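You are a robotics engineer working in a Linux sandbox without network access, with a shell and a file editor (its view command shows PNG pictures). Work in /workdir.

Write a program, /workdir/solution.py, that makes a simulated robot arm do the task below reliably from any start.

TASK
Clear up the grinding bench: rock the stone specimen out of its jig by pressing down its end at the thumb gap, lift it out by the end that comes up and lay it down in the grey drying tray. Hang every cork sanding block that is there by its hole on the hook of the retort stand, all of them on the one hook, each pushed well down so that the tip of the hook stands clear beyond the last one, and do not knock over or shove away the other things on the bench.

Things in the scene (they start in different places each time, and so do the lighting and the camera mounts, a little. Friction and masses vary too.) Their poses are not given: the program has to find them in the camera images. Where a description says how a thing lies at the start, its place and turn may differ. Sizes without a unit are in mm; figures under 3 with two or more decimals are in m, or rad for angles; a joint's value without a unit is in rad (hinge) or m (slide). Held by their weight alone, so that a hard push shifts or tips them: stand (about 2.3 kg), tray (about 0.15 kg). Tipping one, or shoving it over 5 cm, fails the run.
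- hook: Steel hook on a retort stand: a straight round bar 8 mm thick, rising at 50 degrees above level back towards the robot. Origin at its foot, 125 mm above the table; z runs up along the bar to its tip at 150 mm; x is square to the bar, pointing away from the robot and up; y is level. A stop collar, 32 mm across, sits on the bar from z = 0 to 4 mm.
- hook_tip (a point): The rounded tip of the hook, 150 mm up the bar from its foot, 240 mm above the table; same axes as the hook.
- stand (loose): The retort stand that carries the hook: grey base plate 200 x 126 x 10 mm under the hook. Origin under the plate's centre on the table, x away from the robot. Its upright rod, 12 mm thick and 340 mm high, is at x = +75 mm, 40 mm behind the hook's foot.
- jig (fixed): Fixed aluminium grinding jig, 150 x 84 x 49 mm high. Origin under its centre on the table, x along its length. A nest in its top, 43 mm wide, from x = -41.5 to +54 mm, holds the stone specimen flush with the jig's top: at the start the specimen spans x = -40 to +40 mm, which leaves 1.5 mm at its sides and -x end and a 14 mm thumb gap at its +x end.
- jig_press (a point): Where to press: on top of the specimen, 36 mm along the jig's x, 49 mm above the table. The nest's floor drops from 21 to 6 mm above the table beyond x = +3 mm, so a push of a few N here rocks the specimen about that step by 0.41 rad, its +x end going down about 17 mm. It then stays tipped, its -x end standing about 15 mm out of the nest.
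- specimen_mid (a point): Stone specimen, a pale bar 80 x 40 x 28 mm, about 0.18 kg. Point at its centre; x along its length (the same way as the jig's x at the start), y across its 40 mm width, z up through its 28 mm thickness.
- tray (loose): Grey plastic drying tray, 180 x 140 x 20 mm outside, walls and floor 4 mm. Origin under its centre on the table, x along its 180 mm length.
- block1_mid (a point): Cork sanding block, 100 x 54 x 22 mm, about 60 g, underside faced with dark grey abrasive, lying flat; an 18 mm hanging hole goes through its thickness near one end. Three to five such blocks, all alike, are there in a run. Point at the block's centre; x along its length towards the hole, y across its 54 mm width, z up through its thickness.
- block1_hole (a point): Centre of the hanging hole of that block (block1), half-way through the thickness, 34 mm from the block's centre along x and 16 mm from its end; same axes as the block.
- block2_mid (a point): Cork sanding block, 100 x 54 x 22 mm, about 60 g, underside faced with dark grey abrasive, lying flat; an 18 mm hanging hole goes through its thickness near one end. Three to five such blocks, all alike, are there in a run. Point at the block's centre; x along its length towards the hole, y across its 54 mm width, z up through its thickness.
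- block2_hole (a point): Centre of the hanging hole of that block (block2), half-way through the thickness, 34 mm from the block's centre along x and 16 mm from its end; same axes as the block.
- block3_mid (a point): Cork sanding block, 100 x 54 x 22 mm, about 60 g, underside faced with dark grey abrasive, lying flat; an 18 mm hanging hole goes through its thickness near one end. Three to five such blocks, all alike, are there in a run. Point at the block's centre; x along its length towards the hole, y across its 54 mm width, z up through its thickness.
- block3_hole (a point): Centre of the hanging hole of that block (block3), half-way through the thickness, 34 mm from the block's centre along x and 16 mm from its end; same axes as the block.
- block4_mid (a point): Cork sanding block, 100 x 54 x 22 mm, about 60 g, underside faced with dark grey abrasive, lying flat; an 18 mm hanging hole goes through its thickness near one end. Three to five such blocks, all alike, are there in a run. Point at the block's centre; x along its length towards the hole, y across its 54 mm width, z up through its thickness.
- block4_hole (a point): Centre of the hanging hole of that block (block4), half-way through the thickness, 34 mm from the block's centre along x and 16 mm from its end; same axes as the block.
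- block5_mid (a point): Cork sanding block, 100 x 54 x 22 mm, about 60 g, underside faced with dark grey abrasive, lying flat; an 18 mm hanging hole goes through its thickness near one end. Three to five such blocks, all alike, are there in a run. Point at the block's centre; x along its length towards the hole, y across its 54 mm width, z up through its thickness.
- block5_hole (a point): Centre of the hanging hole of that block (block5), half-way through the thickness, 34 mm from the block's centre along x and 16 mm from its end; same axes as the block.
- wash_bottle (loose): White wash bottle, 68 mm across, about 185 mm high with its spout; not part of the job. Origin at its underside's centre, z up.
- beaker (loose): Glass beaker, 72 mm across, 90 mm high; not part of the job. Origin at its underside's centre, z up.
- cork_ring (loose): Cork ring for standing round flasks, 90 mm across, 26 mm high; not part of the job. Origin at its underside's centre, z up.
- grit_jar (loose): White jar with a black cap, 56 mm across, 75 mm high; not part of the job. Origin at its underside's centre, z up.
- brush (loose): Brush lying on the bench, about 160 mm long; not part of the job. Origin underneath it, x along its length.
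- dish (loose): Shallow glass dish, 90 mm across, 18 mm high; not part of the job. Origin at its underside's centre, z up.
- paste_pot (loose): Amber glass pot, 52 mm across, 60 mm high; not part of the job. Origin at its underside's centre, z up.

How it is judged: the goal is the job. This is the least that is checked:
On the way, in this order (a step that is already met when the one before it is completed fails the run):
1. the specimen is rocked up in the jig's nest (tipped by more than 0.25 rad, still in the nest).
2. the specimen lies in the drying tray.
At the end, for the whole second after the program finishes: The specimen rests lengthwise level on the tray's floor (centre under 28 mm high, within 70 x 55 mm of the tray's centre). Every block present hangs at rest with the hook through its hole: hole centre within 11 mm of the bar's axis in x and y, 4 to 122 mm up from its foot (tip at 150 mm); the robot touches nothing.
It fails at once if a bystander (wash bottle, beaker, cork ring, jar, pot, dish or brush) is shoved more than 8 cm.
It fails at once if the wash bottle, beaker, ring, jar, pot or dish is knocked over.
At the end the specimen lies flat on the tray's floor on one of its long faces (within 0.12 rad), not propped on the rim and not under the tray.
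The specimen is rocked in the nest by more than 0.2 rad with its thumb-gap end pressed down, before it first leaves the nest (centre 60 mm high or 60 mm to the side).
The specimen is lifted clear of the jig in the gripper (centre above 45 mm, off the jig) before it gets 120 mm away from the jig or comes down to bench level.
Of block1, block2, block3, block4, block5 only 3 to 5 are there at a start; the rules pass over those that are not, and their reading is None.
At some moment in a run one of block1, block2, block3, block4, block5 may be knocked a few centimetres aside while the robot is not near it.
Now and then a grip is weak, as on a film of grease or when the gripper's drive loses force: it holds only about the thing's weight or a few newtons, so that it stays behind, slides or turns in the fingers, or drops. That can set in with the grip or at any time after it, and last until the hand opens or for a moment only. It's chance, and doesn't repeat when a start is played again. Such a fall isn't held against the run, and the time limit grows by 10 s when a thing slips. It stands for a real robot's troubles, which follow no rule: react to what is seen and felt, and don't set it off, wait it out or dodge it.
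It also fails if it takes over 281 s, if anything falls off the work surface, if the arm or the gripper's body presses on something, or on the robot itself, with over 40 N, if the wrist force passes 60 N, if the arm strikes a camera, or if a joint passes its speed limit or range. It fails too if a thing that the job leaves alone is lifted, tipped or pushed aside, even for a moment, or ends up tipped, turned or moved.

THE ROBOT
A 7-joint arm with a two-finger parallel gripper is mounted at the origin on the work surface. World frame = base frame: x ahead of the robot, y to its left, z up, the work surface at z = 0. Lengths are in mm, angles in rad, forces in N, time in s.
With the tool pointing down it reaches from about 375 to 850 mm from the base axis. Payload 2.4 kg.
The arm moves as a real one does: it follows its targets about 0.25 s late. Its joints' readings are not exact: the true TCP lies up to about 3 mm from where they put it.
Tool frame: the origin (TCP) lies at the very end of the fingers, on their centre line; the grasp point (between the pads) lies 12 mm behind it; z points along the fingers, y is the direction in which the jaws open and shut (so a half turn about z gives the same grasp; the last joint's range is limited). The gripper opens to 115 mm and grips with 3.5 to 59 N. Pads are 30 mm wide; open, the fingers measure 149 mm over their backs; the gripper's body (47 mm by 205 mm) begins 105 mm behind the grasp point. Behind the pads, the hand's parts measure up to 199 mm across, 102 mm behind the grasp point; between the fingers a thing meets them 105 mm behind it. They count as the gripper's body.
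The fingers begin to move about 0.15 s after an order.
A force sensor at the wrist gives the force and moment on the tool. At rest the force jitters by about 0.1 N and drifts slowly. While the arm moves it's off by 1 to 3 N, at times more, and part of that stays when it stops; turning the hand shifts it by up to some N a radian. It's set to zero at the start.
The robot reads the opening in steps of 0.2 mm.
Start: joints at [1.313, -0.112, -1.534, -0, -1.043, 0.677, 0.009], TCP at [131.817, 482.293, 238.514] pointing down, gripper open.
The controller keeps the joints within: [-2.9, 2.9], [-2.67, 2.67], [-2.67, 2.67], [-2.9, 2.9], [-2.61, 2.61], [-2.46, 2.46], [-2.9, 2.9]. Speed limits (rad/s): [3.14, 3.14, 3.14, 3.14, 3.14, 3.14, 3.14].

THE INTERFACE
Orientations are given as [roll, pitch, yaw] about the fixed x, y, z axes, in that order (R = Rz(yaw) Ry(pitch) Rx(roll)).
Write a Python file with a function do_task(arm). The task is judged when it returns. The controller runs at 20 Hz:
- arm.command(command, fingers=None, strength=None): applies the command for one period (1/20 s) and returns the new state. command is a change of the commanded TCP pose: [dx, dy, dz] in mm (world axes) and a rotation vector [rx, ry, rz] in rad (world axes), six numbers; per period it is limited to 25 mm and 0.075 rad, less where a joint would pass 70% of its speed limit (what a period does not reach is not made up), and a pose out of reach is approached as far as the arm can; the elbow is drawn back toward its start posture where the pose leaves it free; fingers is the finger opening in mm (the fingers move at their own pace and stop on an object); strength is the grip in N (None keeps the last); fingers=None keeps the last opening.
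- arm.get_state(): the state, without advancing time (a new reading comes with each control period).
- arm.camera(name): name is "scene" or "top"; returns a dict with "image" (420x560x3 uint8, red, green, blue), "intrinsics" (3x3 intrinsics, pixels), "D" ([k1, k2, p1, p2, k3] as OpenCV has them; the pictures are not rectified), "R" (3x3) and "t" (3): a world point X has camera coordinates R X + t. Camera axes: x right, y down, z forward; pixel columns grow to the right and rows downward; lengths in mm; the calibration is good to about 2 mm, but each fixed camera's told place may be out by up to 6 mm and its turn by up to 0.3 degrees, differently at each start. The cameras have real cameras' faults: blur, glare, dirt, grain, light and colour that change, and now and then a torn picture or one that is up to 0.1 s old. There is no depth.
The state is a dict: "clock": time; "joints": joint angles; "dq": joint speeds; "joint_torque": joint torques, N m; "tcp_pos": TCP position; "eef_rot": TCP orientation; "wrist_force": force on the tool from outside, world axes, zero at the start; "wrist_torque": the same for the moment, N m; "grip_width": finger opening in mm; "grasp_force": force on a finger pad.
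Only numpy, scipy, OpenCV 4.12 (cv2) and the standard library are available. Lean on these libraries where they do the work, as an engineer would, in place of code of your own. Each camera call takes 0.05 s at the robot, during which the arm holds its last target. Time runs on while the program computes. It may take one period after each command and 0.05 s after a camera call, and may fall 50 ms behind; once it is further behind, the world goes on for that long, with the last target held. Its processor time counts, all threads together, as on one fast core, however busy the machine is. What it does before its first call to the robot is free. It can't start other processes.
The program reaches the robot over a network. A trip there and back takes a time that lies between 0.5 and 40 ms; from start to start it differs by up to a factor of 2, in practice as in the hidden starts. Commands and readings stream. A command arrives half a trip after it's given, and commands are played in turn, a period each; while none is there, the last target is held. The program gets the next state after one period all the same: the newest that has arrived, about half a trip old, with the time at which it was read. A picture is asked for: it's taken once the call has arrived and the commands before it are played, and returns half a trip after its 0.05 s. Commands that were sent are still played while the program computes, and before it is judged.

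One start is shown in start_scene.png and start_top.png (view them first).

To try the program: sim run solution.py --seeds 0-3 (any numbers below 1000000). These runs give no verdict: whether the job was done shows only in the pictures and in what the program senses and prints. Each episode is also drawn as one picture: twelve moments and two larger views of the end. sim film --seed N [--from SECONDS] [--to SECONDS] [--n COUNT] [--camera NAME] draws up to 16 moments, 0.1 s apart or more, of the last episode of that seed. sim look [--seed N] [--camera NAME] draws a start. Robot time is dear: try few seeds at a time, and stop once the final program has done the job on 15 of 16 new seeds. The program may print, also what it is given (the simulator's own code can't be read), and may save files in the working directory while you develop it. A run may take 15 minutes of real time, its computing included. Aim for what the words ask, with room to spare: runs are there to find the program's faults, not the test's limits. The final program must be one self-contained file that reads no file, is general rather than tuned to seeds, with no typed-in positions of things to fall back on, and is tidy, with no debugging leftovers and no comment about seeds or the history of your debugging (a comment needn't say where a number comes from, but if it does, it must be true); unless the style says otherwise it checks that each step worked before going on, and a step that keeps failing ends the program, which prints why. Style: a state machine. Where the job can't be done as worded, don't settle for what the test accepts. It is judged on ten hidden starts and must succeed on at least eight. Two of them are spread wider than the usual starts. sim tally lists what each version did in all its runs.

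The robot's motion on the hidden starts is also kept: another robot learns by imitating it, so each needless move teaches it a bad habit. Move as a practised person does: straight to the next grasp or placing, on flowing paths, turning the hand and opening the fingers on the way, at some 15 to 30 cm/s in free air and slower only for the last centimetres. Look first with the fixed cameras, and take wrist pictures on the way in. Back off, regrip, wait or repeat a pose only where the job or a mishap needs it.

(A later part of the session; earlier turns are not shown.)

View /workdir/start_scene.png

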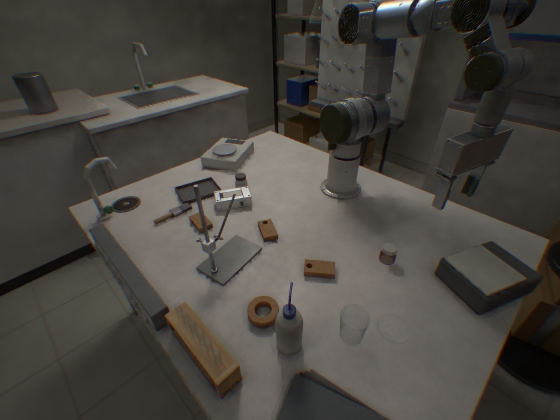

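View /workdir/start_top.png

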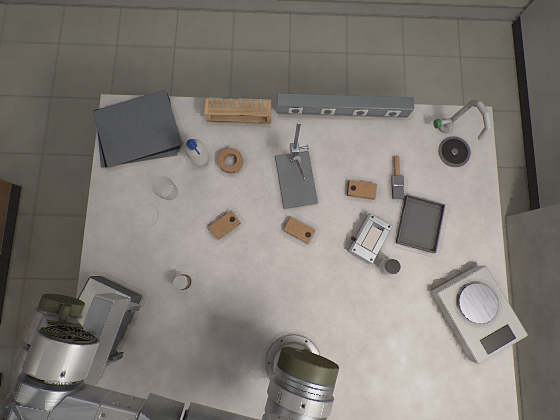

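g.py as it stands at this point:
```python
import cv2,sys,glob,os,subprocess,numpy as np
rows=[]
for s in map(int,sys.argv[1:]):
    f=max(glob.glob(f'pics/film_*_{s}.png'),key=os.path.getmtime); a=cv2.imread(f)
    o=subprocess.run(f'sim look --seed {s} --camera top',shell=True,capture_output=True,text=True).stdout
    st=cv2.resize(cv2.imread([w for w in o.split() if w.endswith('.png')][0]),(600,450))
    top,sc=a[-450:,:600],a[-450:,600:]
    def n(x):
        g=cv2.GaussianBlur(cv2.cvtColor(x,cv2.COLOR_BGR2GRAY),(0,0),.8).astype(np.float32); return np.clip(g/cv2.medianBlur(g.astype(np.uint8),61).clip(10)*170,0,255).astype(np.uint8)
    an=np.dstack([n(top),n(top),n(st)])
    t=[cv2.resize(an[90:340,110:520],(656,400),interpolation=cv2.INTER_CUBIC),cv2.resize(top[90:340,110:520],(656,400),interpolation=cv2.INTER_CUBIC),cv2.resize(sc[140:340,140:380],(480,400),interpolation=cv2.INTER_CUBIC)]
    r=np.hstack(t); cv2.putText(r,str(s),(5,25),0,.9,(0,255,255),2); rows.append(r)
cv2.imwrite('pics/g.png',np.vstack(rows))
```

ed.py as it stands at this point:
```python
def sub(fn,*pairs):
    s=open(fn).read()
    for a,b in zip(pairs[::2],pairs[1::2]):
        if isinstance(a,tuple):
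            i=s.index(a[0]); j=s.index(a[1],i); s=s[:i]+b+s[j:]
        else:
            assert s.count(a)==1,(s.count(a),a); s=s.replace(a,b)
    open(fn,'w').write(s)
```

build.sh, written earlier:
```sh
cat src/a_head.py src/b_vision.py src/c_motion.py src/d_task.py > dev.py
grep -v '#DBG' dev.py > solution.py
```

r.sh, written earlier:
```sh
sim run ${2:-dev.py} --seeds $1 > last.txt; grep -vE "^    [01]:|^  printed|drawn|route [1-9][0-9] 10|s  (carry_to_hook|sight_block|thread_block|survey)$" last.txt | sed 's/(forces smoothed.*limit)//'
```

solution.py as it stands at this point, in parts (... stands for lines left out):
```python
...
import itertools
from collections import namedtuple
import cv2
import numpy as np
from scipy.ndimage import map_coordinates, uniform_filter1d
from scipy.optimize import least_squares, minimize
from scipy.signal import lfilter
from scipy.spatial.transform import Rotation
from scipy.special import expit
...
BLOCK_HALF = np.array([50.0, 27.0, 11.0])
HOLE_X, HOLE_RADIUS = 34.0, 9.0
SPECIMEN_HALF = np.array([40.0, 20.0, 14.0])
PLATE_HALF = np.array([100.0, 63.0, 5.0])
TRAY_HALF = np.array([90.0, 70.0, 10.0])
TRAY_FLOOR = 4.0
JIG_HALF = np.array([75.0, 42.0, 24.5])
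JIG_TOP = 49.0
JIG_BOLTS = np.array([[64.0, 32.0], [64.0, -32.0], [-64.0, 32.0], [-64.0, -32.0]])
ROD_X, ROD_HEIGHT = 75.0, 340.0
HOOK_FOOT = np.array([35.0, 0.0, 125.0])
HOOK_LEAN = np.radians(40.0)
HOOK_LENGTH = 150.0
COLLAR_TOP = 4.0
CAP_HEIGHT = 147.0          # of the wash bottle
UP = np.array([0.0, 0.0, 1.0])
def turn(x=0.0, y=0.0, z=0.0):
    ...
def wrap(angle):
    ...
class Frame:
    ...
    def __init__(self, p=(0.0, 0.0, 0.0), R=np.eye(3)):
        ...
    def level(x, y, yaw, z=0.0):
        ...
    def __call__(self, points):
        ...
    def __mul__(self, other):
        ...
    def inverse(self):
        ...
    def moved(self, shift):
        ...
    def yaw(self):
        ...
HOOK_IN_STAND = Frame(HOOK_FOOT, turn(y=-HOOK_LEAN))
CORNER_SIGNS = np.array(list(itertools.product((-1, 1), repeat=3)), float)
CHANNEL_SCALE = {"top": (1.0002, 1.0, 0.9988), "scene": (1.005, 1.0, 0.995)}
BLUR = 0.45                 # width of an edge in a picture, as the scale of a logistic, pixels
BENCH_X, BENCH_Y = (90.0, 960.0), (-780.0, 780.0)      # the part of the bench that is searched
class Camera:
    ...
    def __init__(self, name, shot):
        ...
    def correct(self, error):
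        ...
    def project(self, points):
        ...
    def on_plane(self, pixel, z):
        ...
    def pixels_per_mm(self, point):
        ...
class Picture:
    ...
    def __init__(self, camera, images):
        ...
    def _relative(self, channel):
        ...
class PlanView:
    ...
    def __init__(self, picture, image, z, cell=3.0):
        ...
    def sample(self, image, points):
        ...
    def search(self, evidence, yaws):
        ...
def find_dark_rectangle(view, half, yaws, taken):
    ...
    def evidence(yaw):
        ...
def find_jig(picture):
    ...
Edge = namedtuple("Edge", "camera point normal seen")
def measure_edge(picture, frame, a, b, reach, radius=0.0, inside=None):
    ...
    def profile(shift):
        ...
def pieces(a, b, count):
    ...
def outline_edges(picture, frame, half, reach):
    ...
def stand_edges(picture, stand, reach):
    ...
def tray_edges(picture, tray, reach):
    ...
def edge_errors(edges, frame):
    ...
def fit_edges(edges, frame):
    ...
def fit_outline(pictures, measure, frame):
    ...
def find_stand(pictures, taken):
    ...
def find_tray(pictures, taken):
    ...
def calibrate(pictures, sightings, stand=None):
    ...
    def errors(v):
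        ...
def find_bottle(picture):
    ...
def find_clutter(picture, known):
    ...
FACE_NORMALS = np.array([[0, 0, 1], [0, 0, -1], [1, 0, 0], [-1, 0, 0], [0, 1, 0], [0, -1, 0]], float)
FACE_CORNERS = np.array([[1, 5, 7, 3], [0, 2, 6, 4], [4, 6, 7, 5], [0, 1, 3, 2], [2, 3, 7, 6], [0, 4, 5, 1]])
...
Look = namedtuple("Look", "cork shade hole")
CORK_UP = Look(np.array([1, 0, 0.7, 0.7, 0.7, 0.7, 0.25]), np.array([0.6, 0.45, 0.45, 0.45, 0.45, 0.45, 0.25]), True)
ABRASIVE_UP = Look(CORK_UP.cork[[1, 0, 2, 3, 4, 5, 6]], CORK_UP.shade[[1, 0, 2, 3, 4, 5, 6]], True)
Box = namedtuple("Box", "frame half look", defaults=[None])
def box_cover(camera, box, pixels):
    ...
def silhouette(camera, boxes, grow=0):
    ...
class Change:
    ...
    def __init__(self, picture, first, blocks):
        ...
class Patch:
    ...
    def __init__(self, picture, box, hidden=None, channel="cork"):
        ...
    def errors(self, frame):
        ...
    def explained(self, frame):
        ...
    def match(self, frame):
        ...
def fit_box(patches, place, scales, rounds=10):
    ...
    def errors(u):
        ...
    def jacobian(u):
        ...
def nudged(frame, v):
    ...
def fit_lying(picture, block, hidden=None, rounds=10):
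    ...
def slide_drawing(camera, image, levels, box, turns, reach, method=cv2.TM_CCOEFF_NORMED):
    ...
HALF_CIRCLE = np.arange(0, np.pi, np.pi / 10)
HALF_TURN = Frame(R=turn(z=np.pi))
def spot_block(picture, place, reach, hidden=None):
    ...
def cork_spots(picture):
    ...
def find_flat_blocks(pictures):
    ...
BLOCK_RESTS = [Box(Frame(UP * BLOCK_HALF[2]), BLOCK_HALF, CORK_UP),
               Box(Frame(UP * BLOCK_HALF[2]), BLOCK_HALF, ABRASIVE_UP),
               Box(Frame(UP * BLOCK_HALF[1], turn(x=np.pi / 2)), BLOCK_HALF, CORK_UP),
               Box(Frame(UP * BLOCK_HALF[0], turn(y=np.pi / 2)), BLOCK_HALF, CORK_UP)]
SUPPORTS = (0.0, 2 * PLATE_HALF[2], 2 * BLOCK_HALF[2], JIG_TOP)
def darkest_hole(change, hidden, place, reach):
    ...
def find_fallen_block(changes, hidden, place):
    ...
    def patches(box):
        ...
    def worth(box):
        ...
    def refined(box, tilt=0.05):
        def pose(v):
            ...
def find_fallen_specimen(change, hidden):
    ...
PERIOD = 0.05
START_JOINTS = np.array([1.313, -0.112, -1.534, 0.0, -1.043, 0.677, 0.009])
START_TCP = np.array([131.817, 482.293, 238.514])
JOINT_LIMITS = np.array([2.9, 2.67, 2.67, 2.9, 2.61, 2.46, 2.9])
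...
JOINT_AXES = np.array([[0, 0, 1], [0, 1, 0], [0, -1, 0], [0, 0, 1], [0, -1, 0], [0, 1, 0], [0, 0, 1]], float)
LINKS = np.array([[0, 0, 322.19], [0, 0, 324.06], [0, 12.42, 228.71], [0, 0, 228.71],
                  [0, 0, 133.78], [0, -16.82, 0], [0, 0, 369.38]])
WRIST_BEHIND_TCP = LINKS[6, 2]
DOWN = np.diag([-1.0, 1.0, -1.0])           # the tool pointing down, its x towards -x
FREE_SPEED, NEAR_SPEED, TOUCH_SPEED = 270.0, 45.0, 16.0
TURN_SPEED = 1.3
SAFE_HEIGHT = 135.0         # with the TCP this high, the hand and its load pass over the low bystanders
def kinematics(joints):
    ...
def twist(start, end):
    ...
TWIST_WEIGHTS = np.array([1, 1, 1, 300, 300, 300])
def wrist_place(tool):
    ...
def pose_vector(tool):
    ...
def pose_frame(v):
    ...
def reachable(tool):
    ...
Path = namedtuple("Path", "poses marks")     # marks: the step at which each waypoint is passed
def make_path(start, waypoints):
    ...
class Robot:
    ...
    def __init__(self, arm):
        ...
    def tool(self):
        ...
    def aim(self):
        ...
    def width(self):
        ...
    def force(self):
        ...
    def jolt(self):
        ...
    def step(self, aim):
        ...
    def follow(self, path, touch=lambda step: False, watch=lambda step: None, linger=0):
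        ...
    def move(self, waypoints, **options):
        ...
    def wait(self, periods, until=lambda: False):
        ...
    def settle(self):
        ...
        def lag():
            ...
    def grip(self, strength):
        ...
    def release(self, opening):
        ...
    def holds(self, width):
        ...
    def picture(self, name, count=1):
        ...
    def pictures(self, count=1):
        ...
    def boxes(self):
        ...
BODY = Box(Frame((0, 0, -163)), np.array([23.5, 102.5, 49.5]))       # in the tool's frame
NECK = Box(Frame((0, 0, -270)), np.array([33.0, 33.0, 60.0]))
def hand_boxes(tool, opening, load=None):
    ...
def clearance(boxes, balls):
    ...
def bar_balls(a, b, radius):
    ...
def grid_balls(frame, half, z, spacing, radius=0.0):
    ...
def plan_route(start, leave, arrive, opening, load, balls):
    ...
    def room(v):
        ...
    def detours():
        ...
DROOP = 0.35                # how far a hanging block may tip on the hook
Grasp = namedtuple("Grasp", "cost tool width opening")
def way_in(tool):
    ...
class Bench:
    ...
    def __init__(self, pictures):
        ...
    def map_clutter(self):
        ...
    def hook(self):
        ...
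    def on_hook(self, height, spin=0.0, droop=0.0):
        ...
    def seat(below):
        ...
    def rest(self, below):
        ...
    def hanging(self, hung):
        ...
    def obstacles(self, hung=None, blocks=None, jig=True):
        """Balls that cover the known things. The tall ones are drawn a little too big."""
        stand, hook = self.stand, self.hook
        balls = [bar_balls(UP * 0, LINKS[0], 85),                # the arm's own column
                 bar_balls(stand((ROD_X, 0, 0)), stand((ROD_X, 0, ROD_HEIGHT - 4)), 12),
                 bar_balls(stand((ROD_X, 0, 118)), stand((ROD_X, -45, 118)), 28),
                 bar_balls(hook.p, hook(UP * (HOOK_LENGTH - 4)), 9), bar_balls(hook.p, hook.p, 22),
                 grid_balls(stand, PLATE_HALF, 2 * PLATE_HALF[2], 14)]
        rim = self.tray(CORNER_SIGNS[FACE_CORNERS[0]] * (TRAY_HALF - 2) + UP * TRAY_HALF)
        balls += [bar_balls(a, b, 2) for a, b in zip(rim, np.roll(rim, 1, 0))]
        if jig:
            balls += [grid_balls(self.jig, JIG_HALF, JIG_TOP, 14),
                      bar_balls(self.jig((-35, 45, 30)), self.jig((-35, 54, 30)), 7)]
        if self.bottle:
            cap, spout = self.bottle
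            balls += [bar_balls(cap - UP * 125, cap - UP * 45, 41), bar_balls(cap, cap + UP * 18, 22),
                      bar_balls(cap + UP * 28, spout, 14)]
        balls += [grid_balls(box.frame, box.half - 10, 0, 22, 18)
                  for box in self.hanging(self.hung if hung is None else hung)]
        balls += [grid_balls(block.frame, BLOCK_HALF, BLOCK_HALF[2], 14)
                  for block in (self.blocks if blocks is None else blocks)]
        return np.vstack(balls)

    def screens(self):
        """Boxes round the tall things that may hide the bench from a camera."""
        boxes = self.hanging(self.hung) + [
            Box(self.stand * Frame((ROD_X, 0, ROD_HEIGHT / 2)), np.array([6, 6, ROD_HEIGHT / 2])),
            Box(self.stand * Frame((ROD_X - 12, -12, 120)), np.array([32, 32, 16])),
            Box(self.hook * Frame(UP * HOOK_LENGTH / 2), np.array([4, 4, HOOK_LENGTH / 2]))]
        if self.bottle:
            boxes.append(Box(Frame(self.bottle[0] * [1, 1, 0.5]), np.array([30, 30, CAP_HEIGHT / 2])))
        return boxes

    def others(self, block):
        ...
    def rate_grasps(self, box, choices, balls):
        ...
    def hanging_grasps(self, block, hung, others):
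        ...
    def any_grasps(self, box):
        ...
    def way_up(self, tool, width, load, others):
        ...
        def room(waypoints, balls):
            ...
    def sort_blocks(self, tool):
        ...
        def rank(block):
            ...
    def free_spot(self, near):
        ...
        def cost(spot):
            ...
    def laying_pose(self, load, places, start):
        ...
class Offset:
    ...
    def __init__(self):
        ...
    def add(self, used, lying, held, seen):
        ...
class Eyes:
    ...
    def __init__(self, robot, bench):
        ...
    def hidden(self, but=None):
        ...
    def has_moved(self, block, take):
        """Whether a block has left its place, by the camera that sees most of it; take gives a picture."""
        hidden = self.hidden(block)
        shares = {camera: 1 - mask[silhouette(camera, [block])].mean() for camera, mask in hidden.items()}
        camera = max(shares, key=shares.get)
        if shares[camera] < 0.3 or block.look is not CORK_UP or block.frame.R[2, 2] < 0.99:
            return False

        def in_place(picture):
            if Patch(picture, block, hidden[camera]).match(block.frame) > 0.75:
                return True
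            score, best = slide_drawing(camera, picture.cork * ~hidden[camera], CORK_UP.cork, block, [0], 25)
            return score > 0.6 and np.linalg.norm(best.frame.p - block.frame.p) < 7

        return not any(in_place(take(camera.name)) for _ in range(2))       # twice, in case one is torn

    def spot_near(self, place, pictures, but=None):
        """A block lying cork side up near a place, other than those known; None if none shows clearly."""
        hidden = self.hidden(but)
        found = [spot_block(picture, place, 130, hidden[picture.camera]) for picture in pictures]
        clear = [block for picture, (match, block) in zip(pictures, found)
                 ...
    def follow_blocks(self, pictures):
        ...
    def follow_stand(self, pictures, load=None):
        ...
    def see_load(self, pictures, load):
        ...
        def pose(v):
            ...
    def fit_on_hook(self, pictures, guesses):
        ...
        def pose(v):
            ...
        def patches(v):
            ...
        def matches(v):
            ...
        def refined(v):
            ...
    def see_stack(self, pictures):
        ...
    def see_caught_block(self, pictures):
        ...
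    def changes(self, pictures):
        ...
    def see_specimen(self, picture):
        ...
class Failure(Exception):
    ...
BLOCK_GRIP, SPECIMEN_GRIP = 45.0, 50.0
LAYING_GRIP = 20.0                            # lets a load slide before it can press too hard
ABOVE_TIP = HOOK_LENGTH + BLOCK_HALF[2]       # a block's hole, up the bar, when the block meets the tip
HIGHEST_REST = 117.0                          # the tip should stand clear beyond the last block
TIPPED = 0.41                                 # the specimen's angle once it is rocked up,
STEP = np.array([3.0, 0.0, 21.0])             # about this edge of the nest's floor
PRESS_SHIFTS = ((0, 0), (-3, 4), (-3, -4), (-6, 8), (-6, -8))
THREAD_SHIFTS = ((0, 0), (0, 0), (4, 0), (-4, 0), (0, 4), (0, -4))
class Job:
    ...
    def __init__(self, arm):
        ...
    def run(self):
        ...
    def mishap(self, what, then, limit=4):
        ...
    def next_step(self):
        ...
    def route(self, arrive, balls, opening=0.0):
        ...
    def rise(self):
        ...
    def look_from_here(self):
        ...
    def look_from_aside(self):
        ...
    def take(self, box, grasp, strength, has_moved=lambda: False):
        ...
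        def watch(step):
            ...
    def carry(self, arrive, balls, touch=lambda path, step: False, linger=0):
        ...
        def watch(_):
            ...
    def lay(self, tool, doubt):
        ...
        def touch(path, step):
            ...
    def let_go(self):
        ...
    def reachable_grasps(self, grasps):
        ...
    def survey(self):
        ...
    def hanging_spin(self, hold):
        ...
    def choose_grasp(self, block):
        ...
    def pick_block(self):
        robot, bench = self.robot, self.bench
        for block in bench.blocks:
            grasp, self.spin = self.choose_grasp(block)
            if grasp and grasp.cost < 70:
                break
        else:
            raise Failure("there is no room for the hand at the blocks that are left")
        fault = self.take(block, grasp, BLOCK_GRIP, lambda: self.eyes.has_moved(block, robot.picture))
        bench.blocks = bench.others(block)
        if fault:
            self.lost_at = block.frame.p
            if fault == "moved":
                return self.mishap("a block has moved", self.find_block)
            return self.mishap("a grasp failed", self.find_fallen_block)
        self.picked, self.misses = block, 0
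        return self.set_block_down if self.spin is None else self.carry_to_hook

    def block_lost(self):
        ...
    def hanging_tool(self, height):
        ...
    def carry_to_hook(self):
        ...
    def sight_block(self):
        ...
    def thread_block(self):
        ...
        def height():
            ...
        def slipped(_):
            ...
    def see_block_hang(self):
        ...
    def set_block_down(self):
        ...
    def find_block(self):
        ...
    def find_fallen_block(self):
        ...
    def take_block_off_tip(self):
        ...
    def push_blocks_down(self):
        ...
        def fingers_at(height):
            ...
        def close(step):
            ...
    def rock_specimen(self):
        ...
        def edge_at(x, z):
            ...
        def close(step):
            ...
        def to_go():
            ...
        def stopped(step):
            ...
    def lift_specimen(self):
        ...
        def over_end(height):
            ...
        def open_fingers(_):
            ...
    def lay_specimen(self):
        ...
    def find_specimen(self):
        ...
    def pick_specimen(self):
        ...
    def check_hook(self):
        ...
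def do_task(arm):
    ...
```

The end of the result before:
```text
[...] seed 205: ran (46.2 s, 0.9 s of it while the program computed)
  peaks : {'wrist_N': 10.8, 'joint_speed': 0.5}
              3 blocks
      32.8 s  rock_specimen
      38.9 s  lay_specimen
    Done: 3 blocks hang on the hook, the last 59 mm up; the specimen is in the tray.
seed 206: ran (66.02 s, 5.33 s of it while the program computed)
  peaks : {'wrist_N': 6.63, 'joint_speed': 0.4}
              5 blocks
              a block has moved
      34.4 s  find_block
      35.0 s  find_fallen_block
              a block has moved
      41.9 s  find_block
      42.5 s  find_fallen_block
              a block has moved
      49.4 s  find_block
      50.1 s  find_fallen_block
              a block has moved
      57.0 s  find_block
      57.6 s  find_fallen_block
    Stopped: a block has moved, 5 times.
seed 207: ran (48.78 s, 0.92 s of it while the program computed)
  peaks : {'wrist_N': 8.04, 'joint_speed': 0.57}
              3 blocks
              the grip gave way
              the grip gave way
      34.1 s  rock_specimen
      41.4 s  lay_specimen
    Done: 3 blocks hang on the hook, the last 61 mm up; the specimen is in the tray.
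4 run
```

```bash
cd /workdir && sh r.sh 206 | grep -vE " (est|stand) "; cp $(ls -t runs/*.pkl | head -1) runs/s206.keep; python3 g.py 201 204 206
```

View /workdir/pics/g.png

```text
seed 206: ran (65.89 s, 5.26 s of it while the program computed)
  peaks : {'wrist_N': 6.75, 'joint_speed': 0.4}
       0.0 s  pick_block
       grasp [356. 310.  11.] 1.57 0.0 [-10.  -0.  -6.] [ 0.   -0.    1.57] 74 0.0
       load [-4.37  0.76  2.35  0.03] [0.96 0.79]
       seat touch 1.2
      10.9 s  pick_block
       grasp [541. 390.  11.] 1.64 2.3 [-2.  0. -6.] [ 0.   -0.    1.64] 74 0.0
       load [ 1.32 -0.1   2.68 -0.01] [0.98 0.77]
       seat touch 0.9
      21.5 s  pick_block
       grasp [445. 125.  11.] -2.47 0.0 [-10.  -0.  -6.] [ 0.   -0.   -2.47] 74 0.0
       load [-1.39  0.85  1.29 -0.02] [0.97 0.75]
       seat touch 0.1
      32.8 s  pick_block
       grasp [573. 252.  11.] 0.03 0.0 [-10.  -0.  -6.] [ 0.   -0.    0.03] 74 0.0
              a block has moved
      34.4 s  find_block
       near [(0.0, array([ 133., -115.,    0.]), np.float64(0.0)), (0.0, array([-35.,  -6.,   0.]), np.float64(0.88))]
      35.0 s  find_fallen_block
       fallen 0.64 [573. 252.  11.] [-0. -0.  1.] True
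       stack [150.86, 0.0, 0.7, 3.29] [0.9 0. ] 85.0
       stack [63.61, 0.0, 0.1, -2.09] [0.95 0.83] 85.0
      38.2 s  pick_block
       grasp [573. 252.  11.] 0.02 0.0 [-10.   0.  -6.] [-0.    0.    0.02] 74 0.0
              a block has moved
      41.9 s  find_block
       near [(0.0, array([ 134., -111.,    0.]), np.float64(0.0)), (0.0, array([-35.,  -1.,   0.]), np.float64(0.83))]
      42.6 s  find_fallen_block
       fallen 0.62 [573. 252.  11.] [-0. -0.  1.] True
       stack [152.0, -0.0, 0.72, 2.16] [0.91 0.  ] 85.0
       stack [64.04, 0.0, 0.11, -2.01] [0.95 0.85] 85.0
      45.8 s  pick_block
       grasp [573. 252.  11.] 0.02 0.0 [-10.   0.  -6.] [-0.    0.    0.02] 74 0.0
              a block has moved
      49.4 s  find_block
       near [(0.0, array([ 134., -111.,    0.]), np.float64(0.0)), (0.0, array([-35.,  -1.,   0.]), np.float64(0.83))]
      50.0 s  find_fallen_block
       fallen 0.63 [573. 252.  11.] [ 0. -0.  1.] True
       stack [150.19, -0.0, 0.71, 2.79] [0.89 0.  ] 85.0
       stack [63.83, 0.0, 0.11, -2.02] [0.95 0.85] 85.0
      53.2 s  pick_block
       grasp [573. 252.  11.] 0.03 0.0 [-10.   0.  -6.] [-0.   -0.    0.03] 74 0.0
              a block has moved
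      56.9 s  find_block
       near [(0.0, array([ 134., -108.,    0.]), np.float64(0.0)), (0.0, array([-32.,  -3.,   0.]), np.float64(0.92))]
      57.5 s  find_fallen_block
       fallen 0.63 [573. 252.  11.] [-0. -0.  1.] True
       stack [152.01, 0.03, 0.7, 4.03] [0.9 0. ] 85.0
       stack [64.0, 0.04, 0.11, -1.59] [0.95 0.84] 85.0
      60.8 s  pick_block
       grasp [573. 252.  11.] 0.02 0.0 [-10.   0.  -6.] [-0.    0.    0.02] 74 0.0
    Stopped: a block has moved, 5 times.
    runs/r3026_682.pkl
1 run
```

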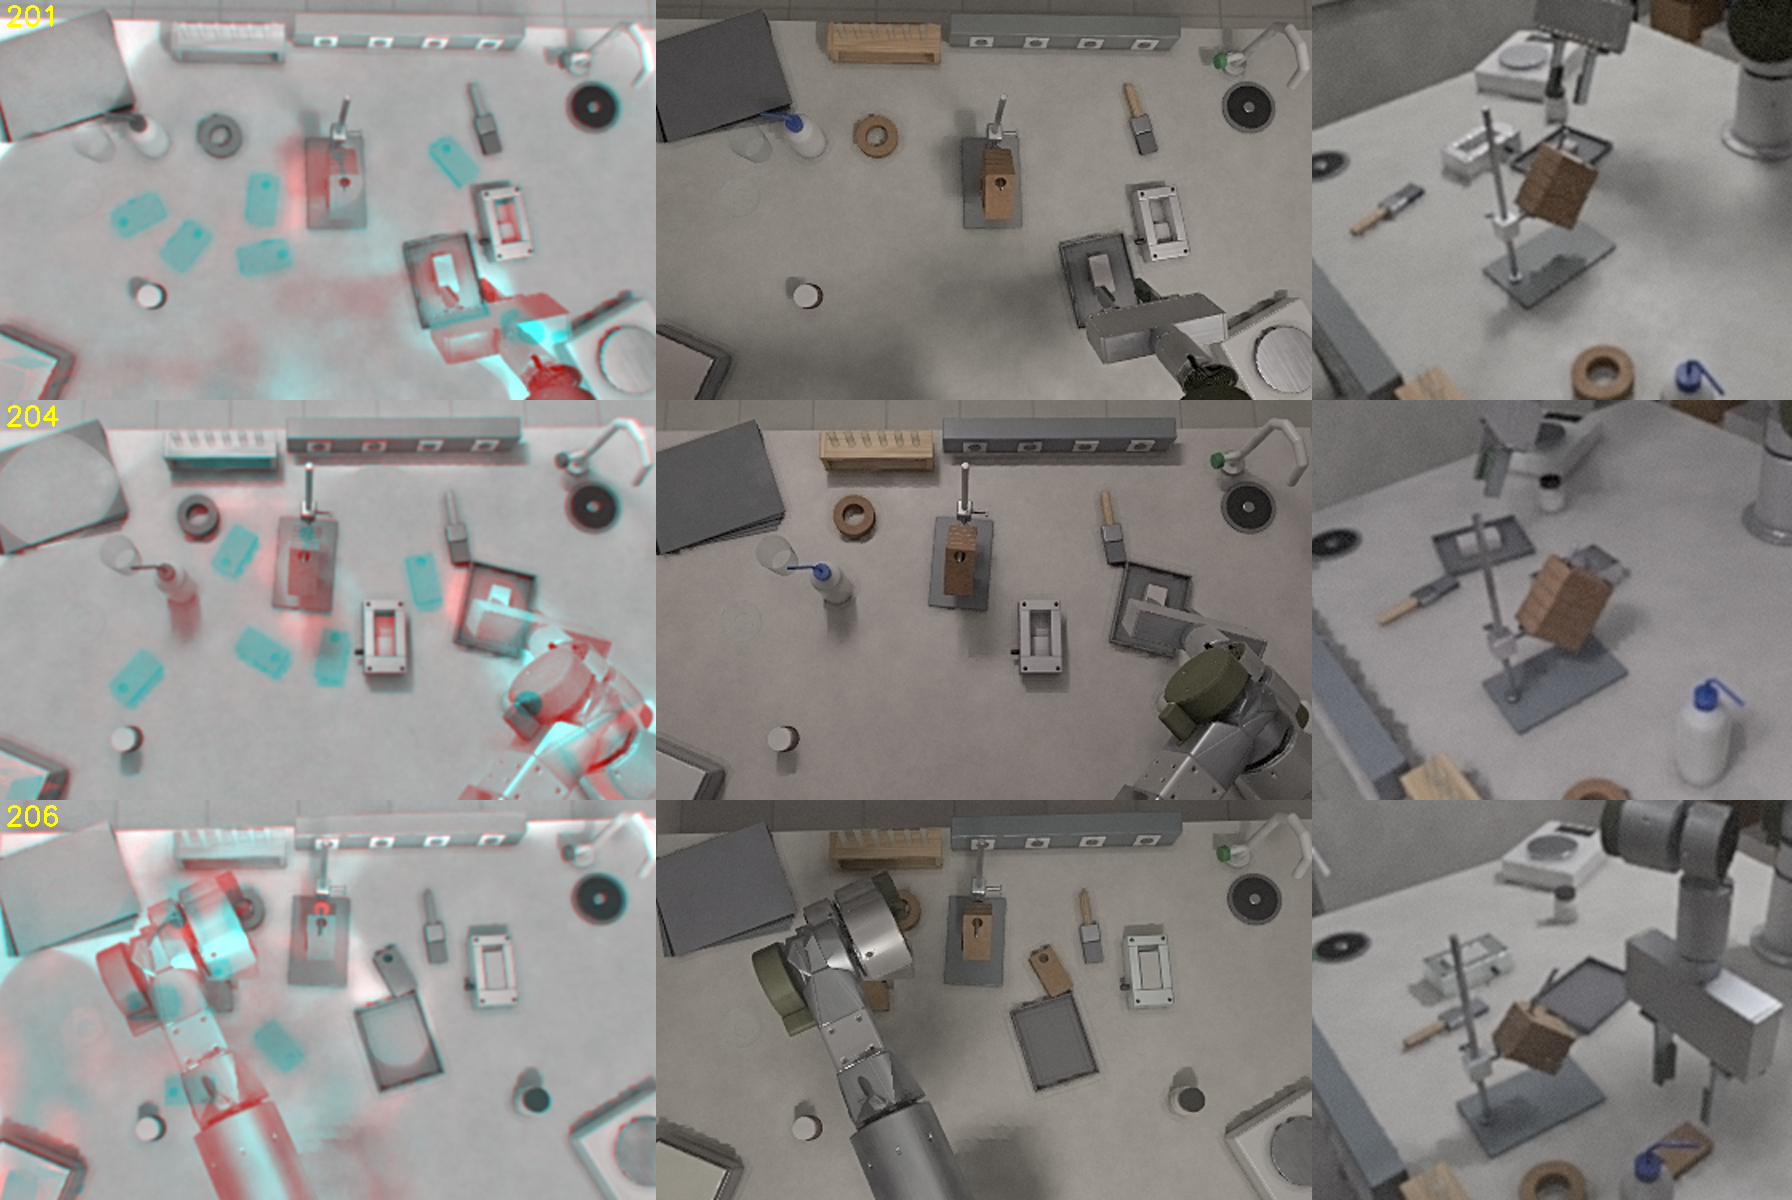

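```bash
cd /workdir && export OMP_NUM_THREADS=1 OPENBLAS_NUM_THREADS=1 && python3 - <<'E'
from ed import sub
sub('src/d_task.py',
'''            boxes.append(Box(Frame(self.bottle[0] * [1, 1, 0.5]), np.array([30, 30, CAP_HEIGHT / 2])))
''','''            cap, spout = self.bottle
            boxes.append(Box(Frame(cap * [1, 1, 0.5]), np.array([30, 30, CAP_HEIGHT / 2])))
            boxes += [Box(Frame(ball[:3]), np.full(3, ball[3]))
                      for ball in np.vstack([bar_balls(cap, cap + UP * 18, 15), bar_balls(cap + UP * 30, spout, 8)])]
''',
'''        return not any(in_place(take(camera.name)) for _ in range(2))       # twice, in case one is torn
''','''        if any(in_place(take(camera.name)) for _ in range(2)):              # twice, in case one is torn
            return False
        first = next(picture for picture in self.bench.first_pictures if picture.camera is camera)
        # A view in which the block never showed well proves nothing.
        return in_place(first) or not any(block is other for other in self.bench.first_blocks)
''',
'''        fault = self.take(block, grasp, BLOCK_GRIP, lambda: self.eyes.has_moved(block, robot.picture))
''','''        just_seen = self.mishaps.get("a block has moved", 0) > 0
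        fault = self.take(block, grasp, BLOCK_GRIP, lambda: not just_seen and self.eyes.has_moved(block, robot.picture))
''')
E
sh build.sh; awk 'length>120' solution.py; sh r.sh 201,204,206 | grep -vE " (est|stand|load|seat) "
```

```text
seed 201: ran (72.4 s, 1.4 s of it while the program computed)
  peaks : {'wrist_N': 11.3, 'joint_speed': 0.57}
       0.0 s  pick_block
       grasp [438. 300.  11.] -0.67 0.0 [-10.   0.  -6.] [ 0.   -0.   -0.67] 74 0.0
      11.5 s  pick_block
       grasp [504. 404.  11.] 2.07 0.0 [-10.   0.  -6.] [ 0.   -0.    2.07] 74 0.0
       near [(np.float64(0.98), array([ 18., -35.,   0.]), np.float64(1.0)), (np.float64(0.93), array([ 19., -36.,   0.]), np.float64(1.0))]
      22.6 s  pick_block
       grasp [416. 135.  11.] -1.33 0.0 [-10.   0.  -6.] [ 0.   -0.   -1.33] 74 0.0
      33.0 s  pick_block
       grasp [537. 142.  11.] -0.1 0.0 [-10.   0.  -6.] [ 0.  -0.  -0.1] 74 0.0
      41.8 s  pick_block
       grasp [ 645. -303.   11.] 0.67 4.4 [ 0. 11. -6.] [ 0.  -0.  -0.9] 114 None
      45.5 s  set_block_down
              a block has been laid down for a new grasp
      48.8 s  find_block
       near [(0.0, array([33., 73., 11.]), np.float64(0.01)), (np.float64(0.96), array([-1., -2., 11.]), np.float64(0.82))]
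      50.2 s  pick_block
       grasp [ 595. -236.   11.] 0.79 0.0 [-10.   0.  -6.] [ 0.   -0.    0.79] 74 0.0
      59.4 s  rock_specimen
       press 0.42 touch 0.4
      63.2 s  lift_specimen
       grip 38.7 [-0.2  0.4  0.6] [-13.8  -0.3  51.2]
      65.5 s  lay_specimen
       lay touch [ 1.1 -0.5  1.4] 39.5
      69.2 s  check_hook
       stack [104.18, 0.0, 0.11, -3.26] [0.96 0.88] 107.0
    Done: 5 blocks hang on the hook, the last 104 mm up; the specimen is in the tray.
    runs/r3088_745.pkl
seed 204: ran (77.82 s, 1.57 s of it while the program computed)
  peaks : {'wrist_N': 11.07, 'joint_speed': 0.49}
       0.0 s  pick_block
       grasp [449. 129.  11.] -2.14 0.0 [-10.  -0.  -6.] [ 0.   -0.   -2.14] 74 0.0
              the grip gave way
      13.9 s  pick_block
       grasp [397. 386.  11.] 2.42 0.0 [-10.   0.  -6.] [ 0.   -0.    2.42] 74 0.0
      25.6 s  pick_block
       grasp [661. 189.  11.] 2.61 1.2 [-2.  0. -6.] [ 0.   -0.    2.61] 67 0.0
       near [(np.float64(0.95), array([ 42., -36.,   0.]), np.float64(1.0)), (np.float64(0.95), array([ 41., -38.,   0.]), np.float64(0.87))]
      37.3 s  pick_block
       grasp [439. -13.  11.] -0.21 3.0 [-30.   0.  -6.] [ 0.   -0.   -0.21] 73 0.0
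      45.6 s  pick_block
       grasp [ 639. -246.   11.] 0.18 16.7 [ 0. 20. -3.] [-0.25 -0.05 -1.39] 112 None
      49.3 s  set_block_down
              a block has been laid down for a new grasp
      53.6 s  find_block
       near [(0.0, array([ 92., -86.,  11.]), np.float64(1.0)), (np.float64(0.98), array([-2., -1., 11.]), np.float64(1.0))]
      55.0 s  pick_block
       grasp [394.  59.  11.] -0.01 0.0 [-10.   0.  -6.] [ 0.   -0.   -0.01] 74 0.0
              the grip gave way
      64.6 s  rock_specimen
       press 0.42 touch -0.7
      68.3 s  lift_specimen
       grip 39.2 [-0.5 -0.1  1.3] [-13.9  -0.1  50.1]
      70.6 s  lay_specimen
       lay touch [ 1.2 -0.9  0.8] 39.7
      74.5 s  check_hook
       stack [104.73, -0.0, 0.08, -3.42] [0.95 0.95] 107.0
    Done: 5 blocks hang on the hook, the last 105 mm up; the specimen is in the tray.
    runs/r2931_444.pkl
seed 206: ran (66.72 s, 1.04 s of it while the program computed)
  peaks : {'wrist_N': 10.51, 'joint_speed': 0.49}
       0.0 s  pick_block
       grasp [356. 310.  11.] 1.57 0.0 [-10.  -0.  -6.] [ 0.   -0.    1.57] 74 0.0
      10.9 s  pick_block
       grasp [541. 390.  11.] 1.64 2.3 [-2.  0. -6.] [ 0.   -0.    1.64] 74 0.0
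      21.5 s  pick_block
       grasp [445. 125.  11.] -2.47 0.0 [-10.  -0.  -6.] [ 0.   -0.   -2.47] 74 0.0
              the grip gave way
              the grip gave way
      34.7 s  pick_block
       grasp [573. 252.  11.] 0.03 0.0 [-10.  -0.  -6.] [ 0.   -0.    0.03] 74 0.0
       blind [0.   0.09]
      43.6 s  pick_block
       grasp [ 598. -126.   11.] 0.47 0.0 [-10.   0.  -6.] [ 0.   -0.    0.47] 69 0.0
       blind [0. 0.]
      53.0 s  rock_specimen
       press 0.42 touch -0.4
      57.1 s  lift_specimen
       grip 39.2 [ 0.2 -0.2  1.2] [-14.7   0.2  49.5]
      59.6 s  lay_specimen
       lay touch [ 1.6 -0.7  1.8] 39.7
      63.5 s  check_hook
       stack [104.7, -0.0, 0.06, -3.49] [0.98 0.86] 107.0
    Done: 5 blocks hang on the hook, the last 105 mm up; the specimen is in the tray.
    runs/r3026_682.pkl
3 run
```

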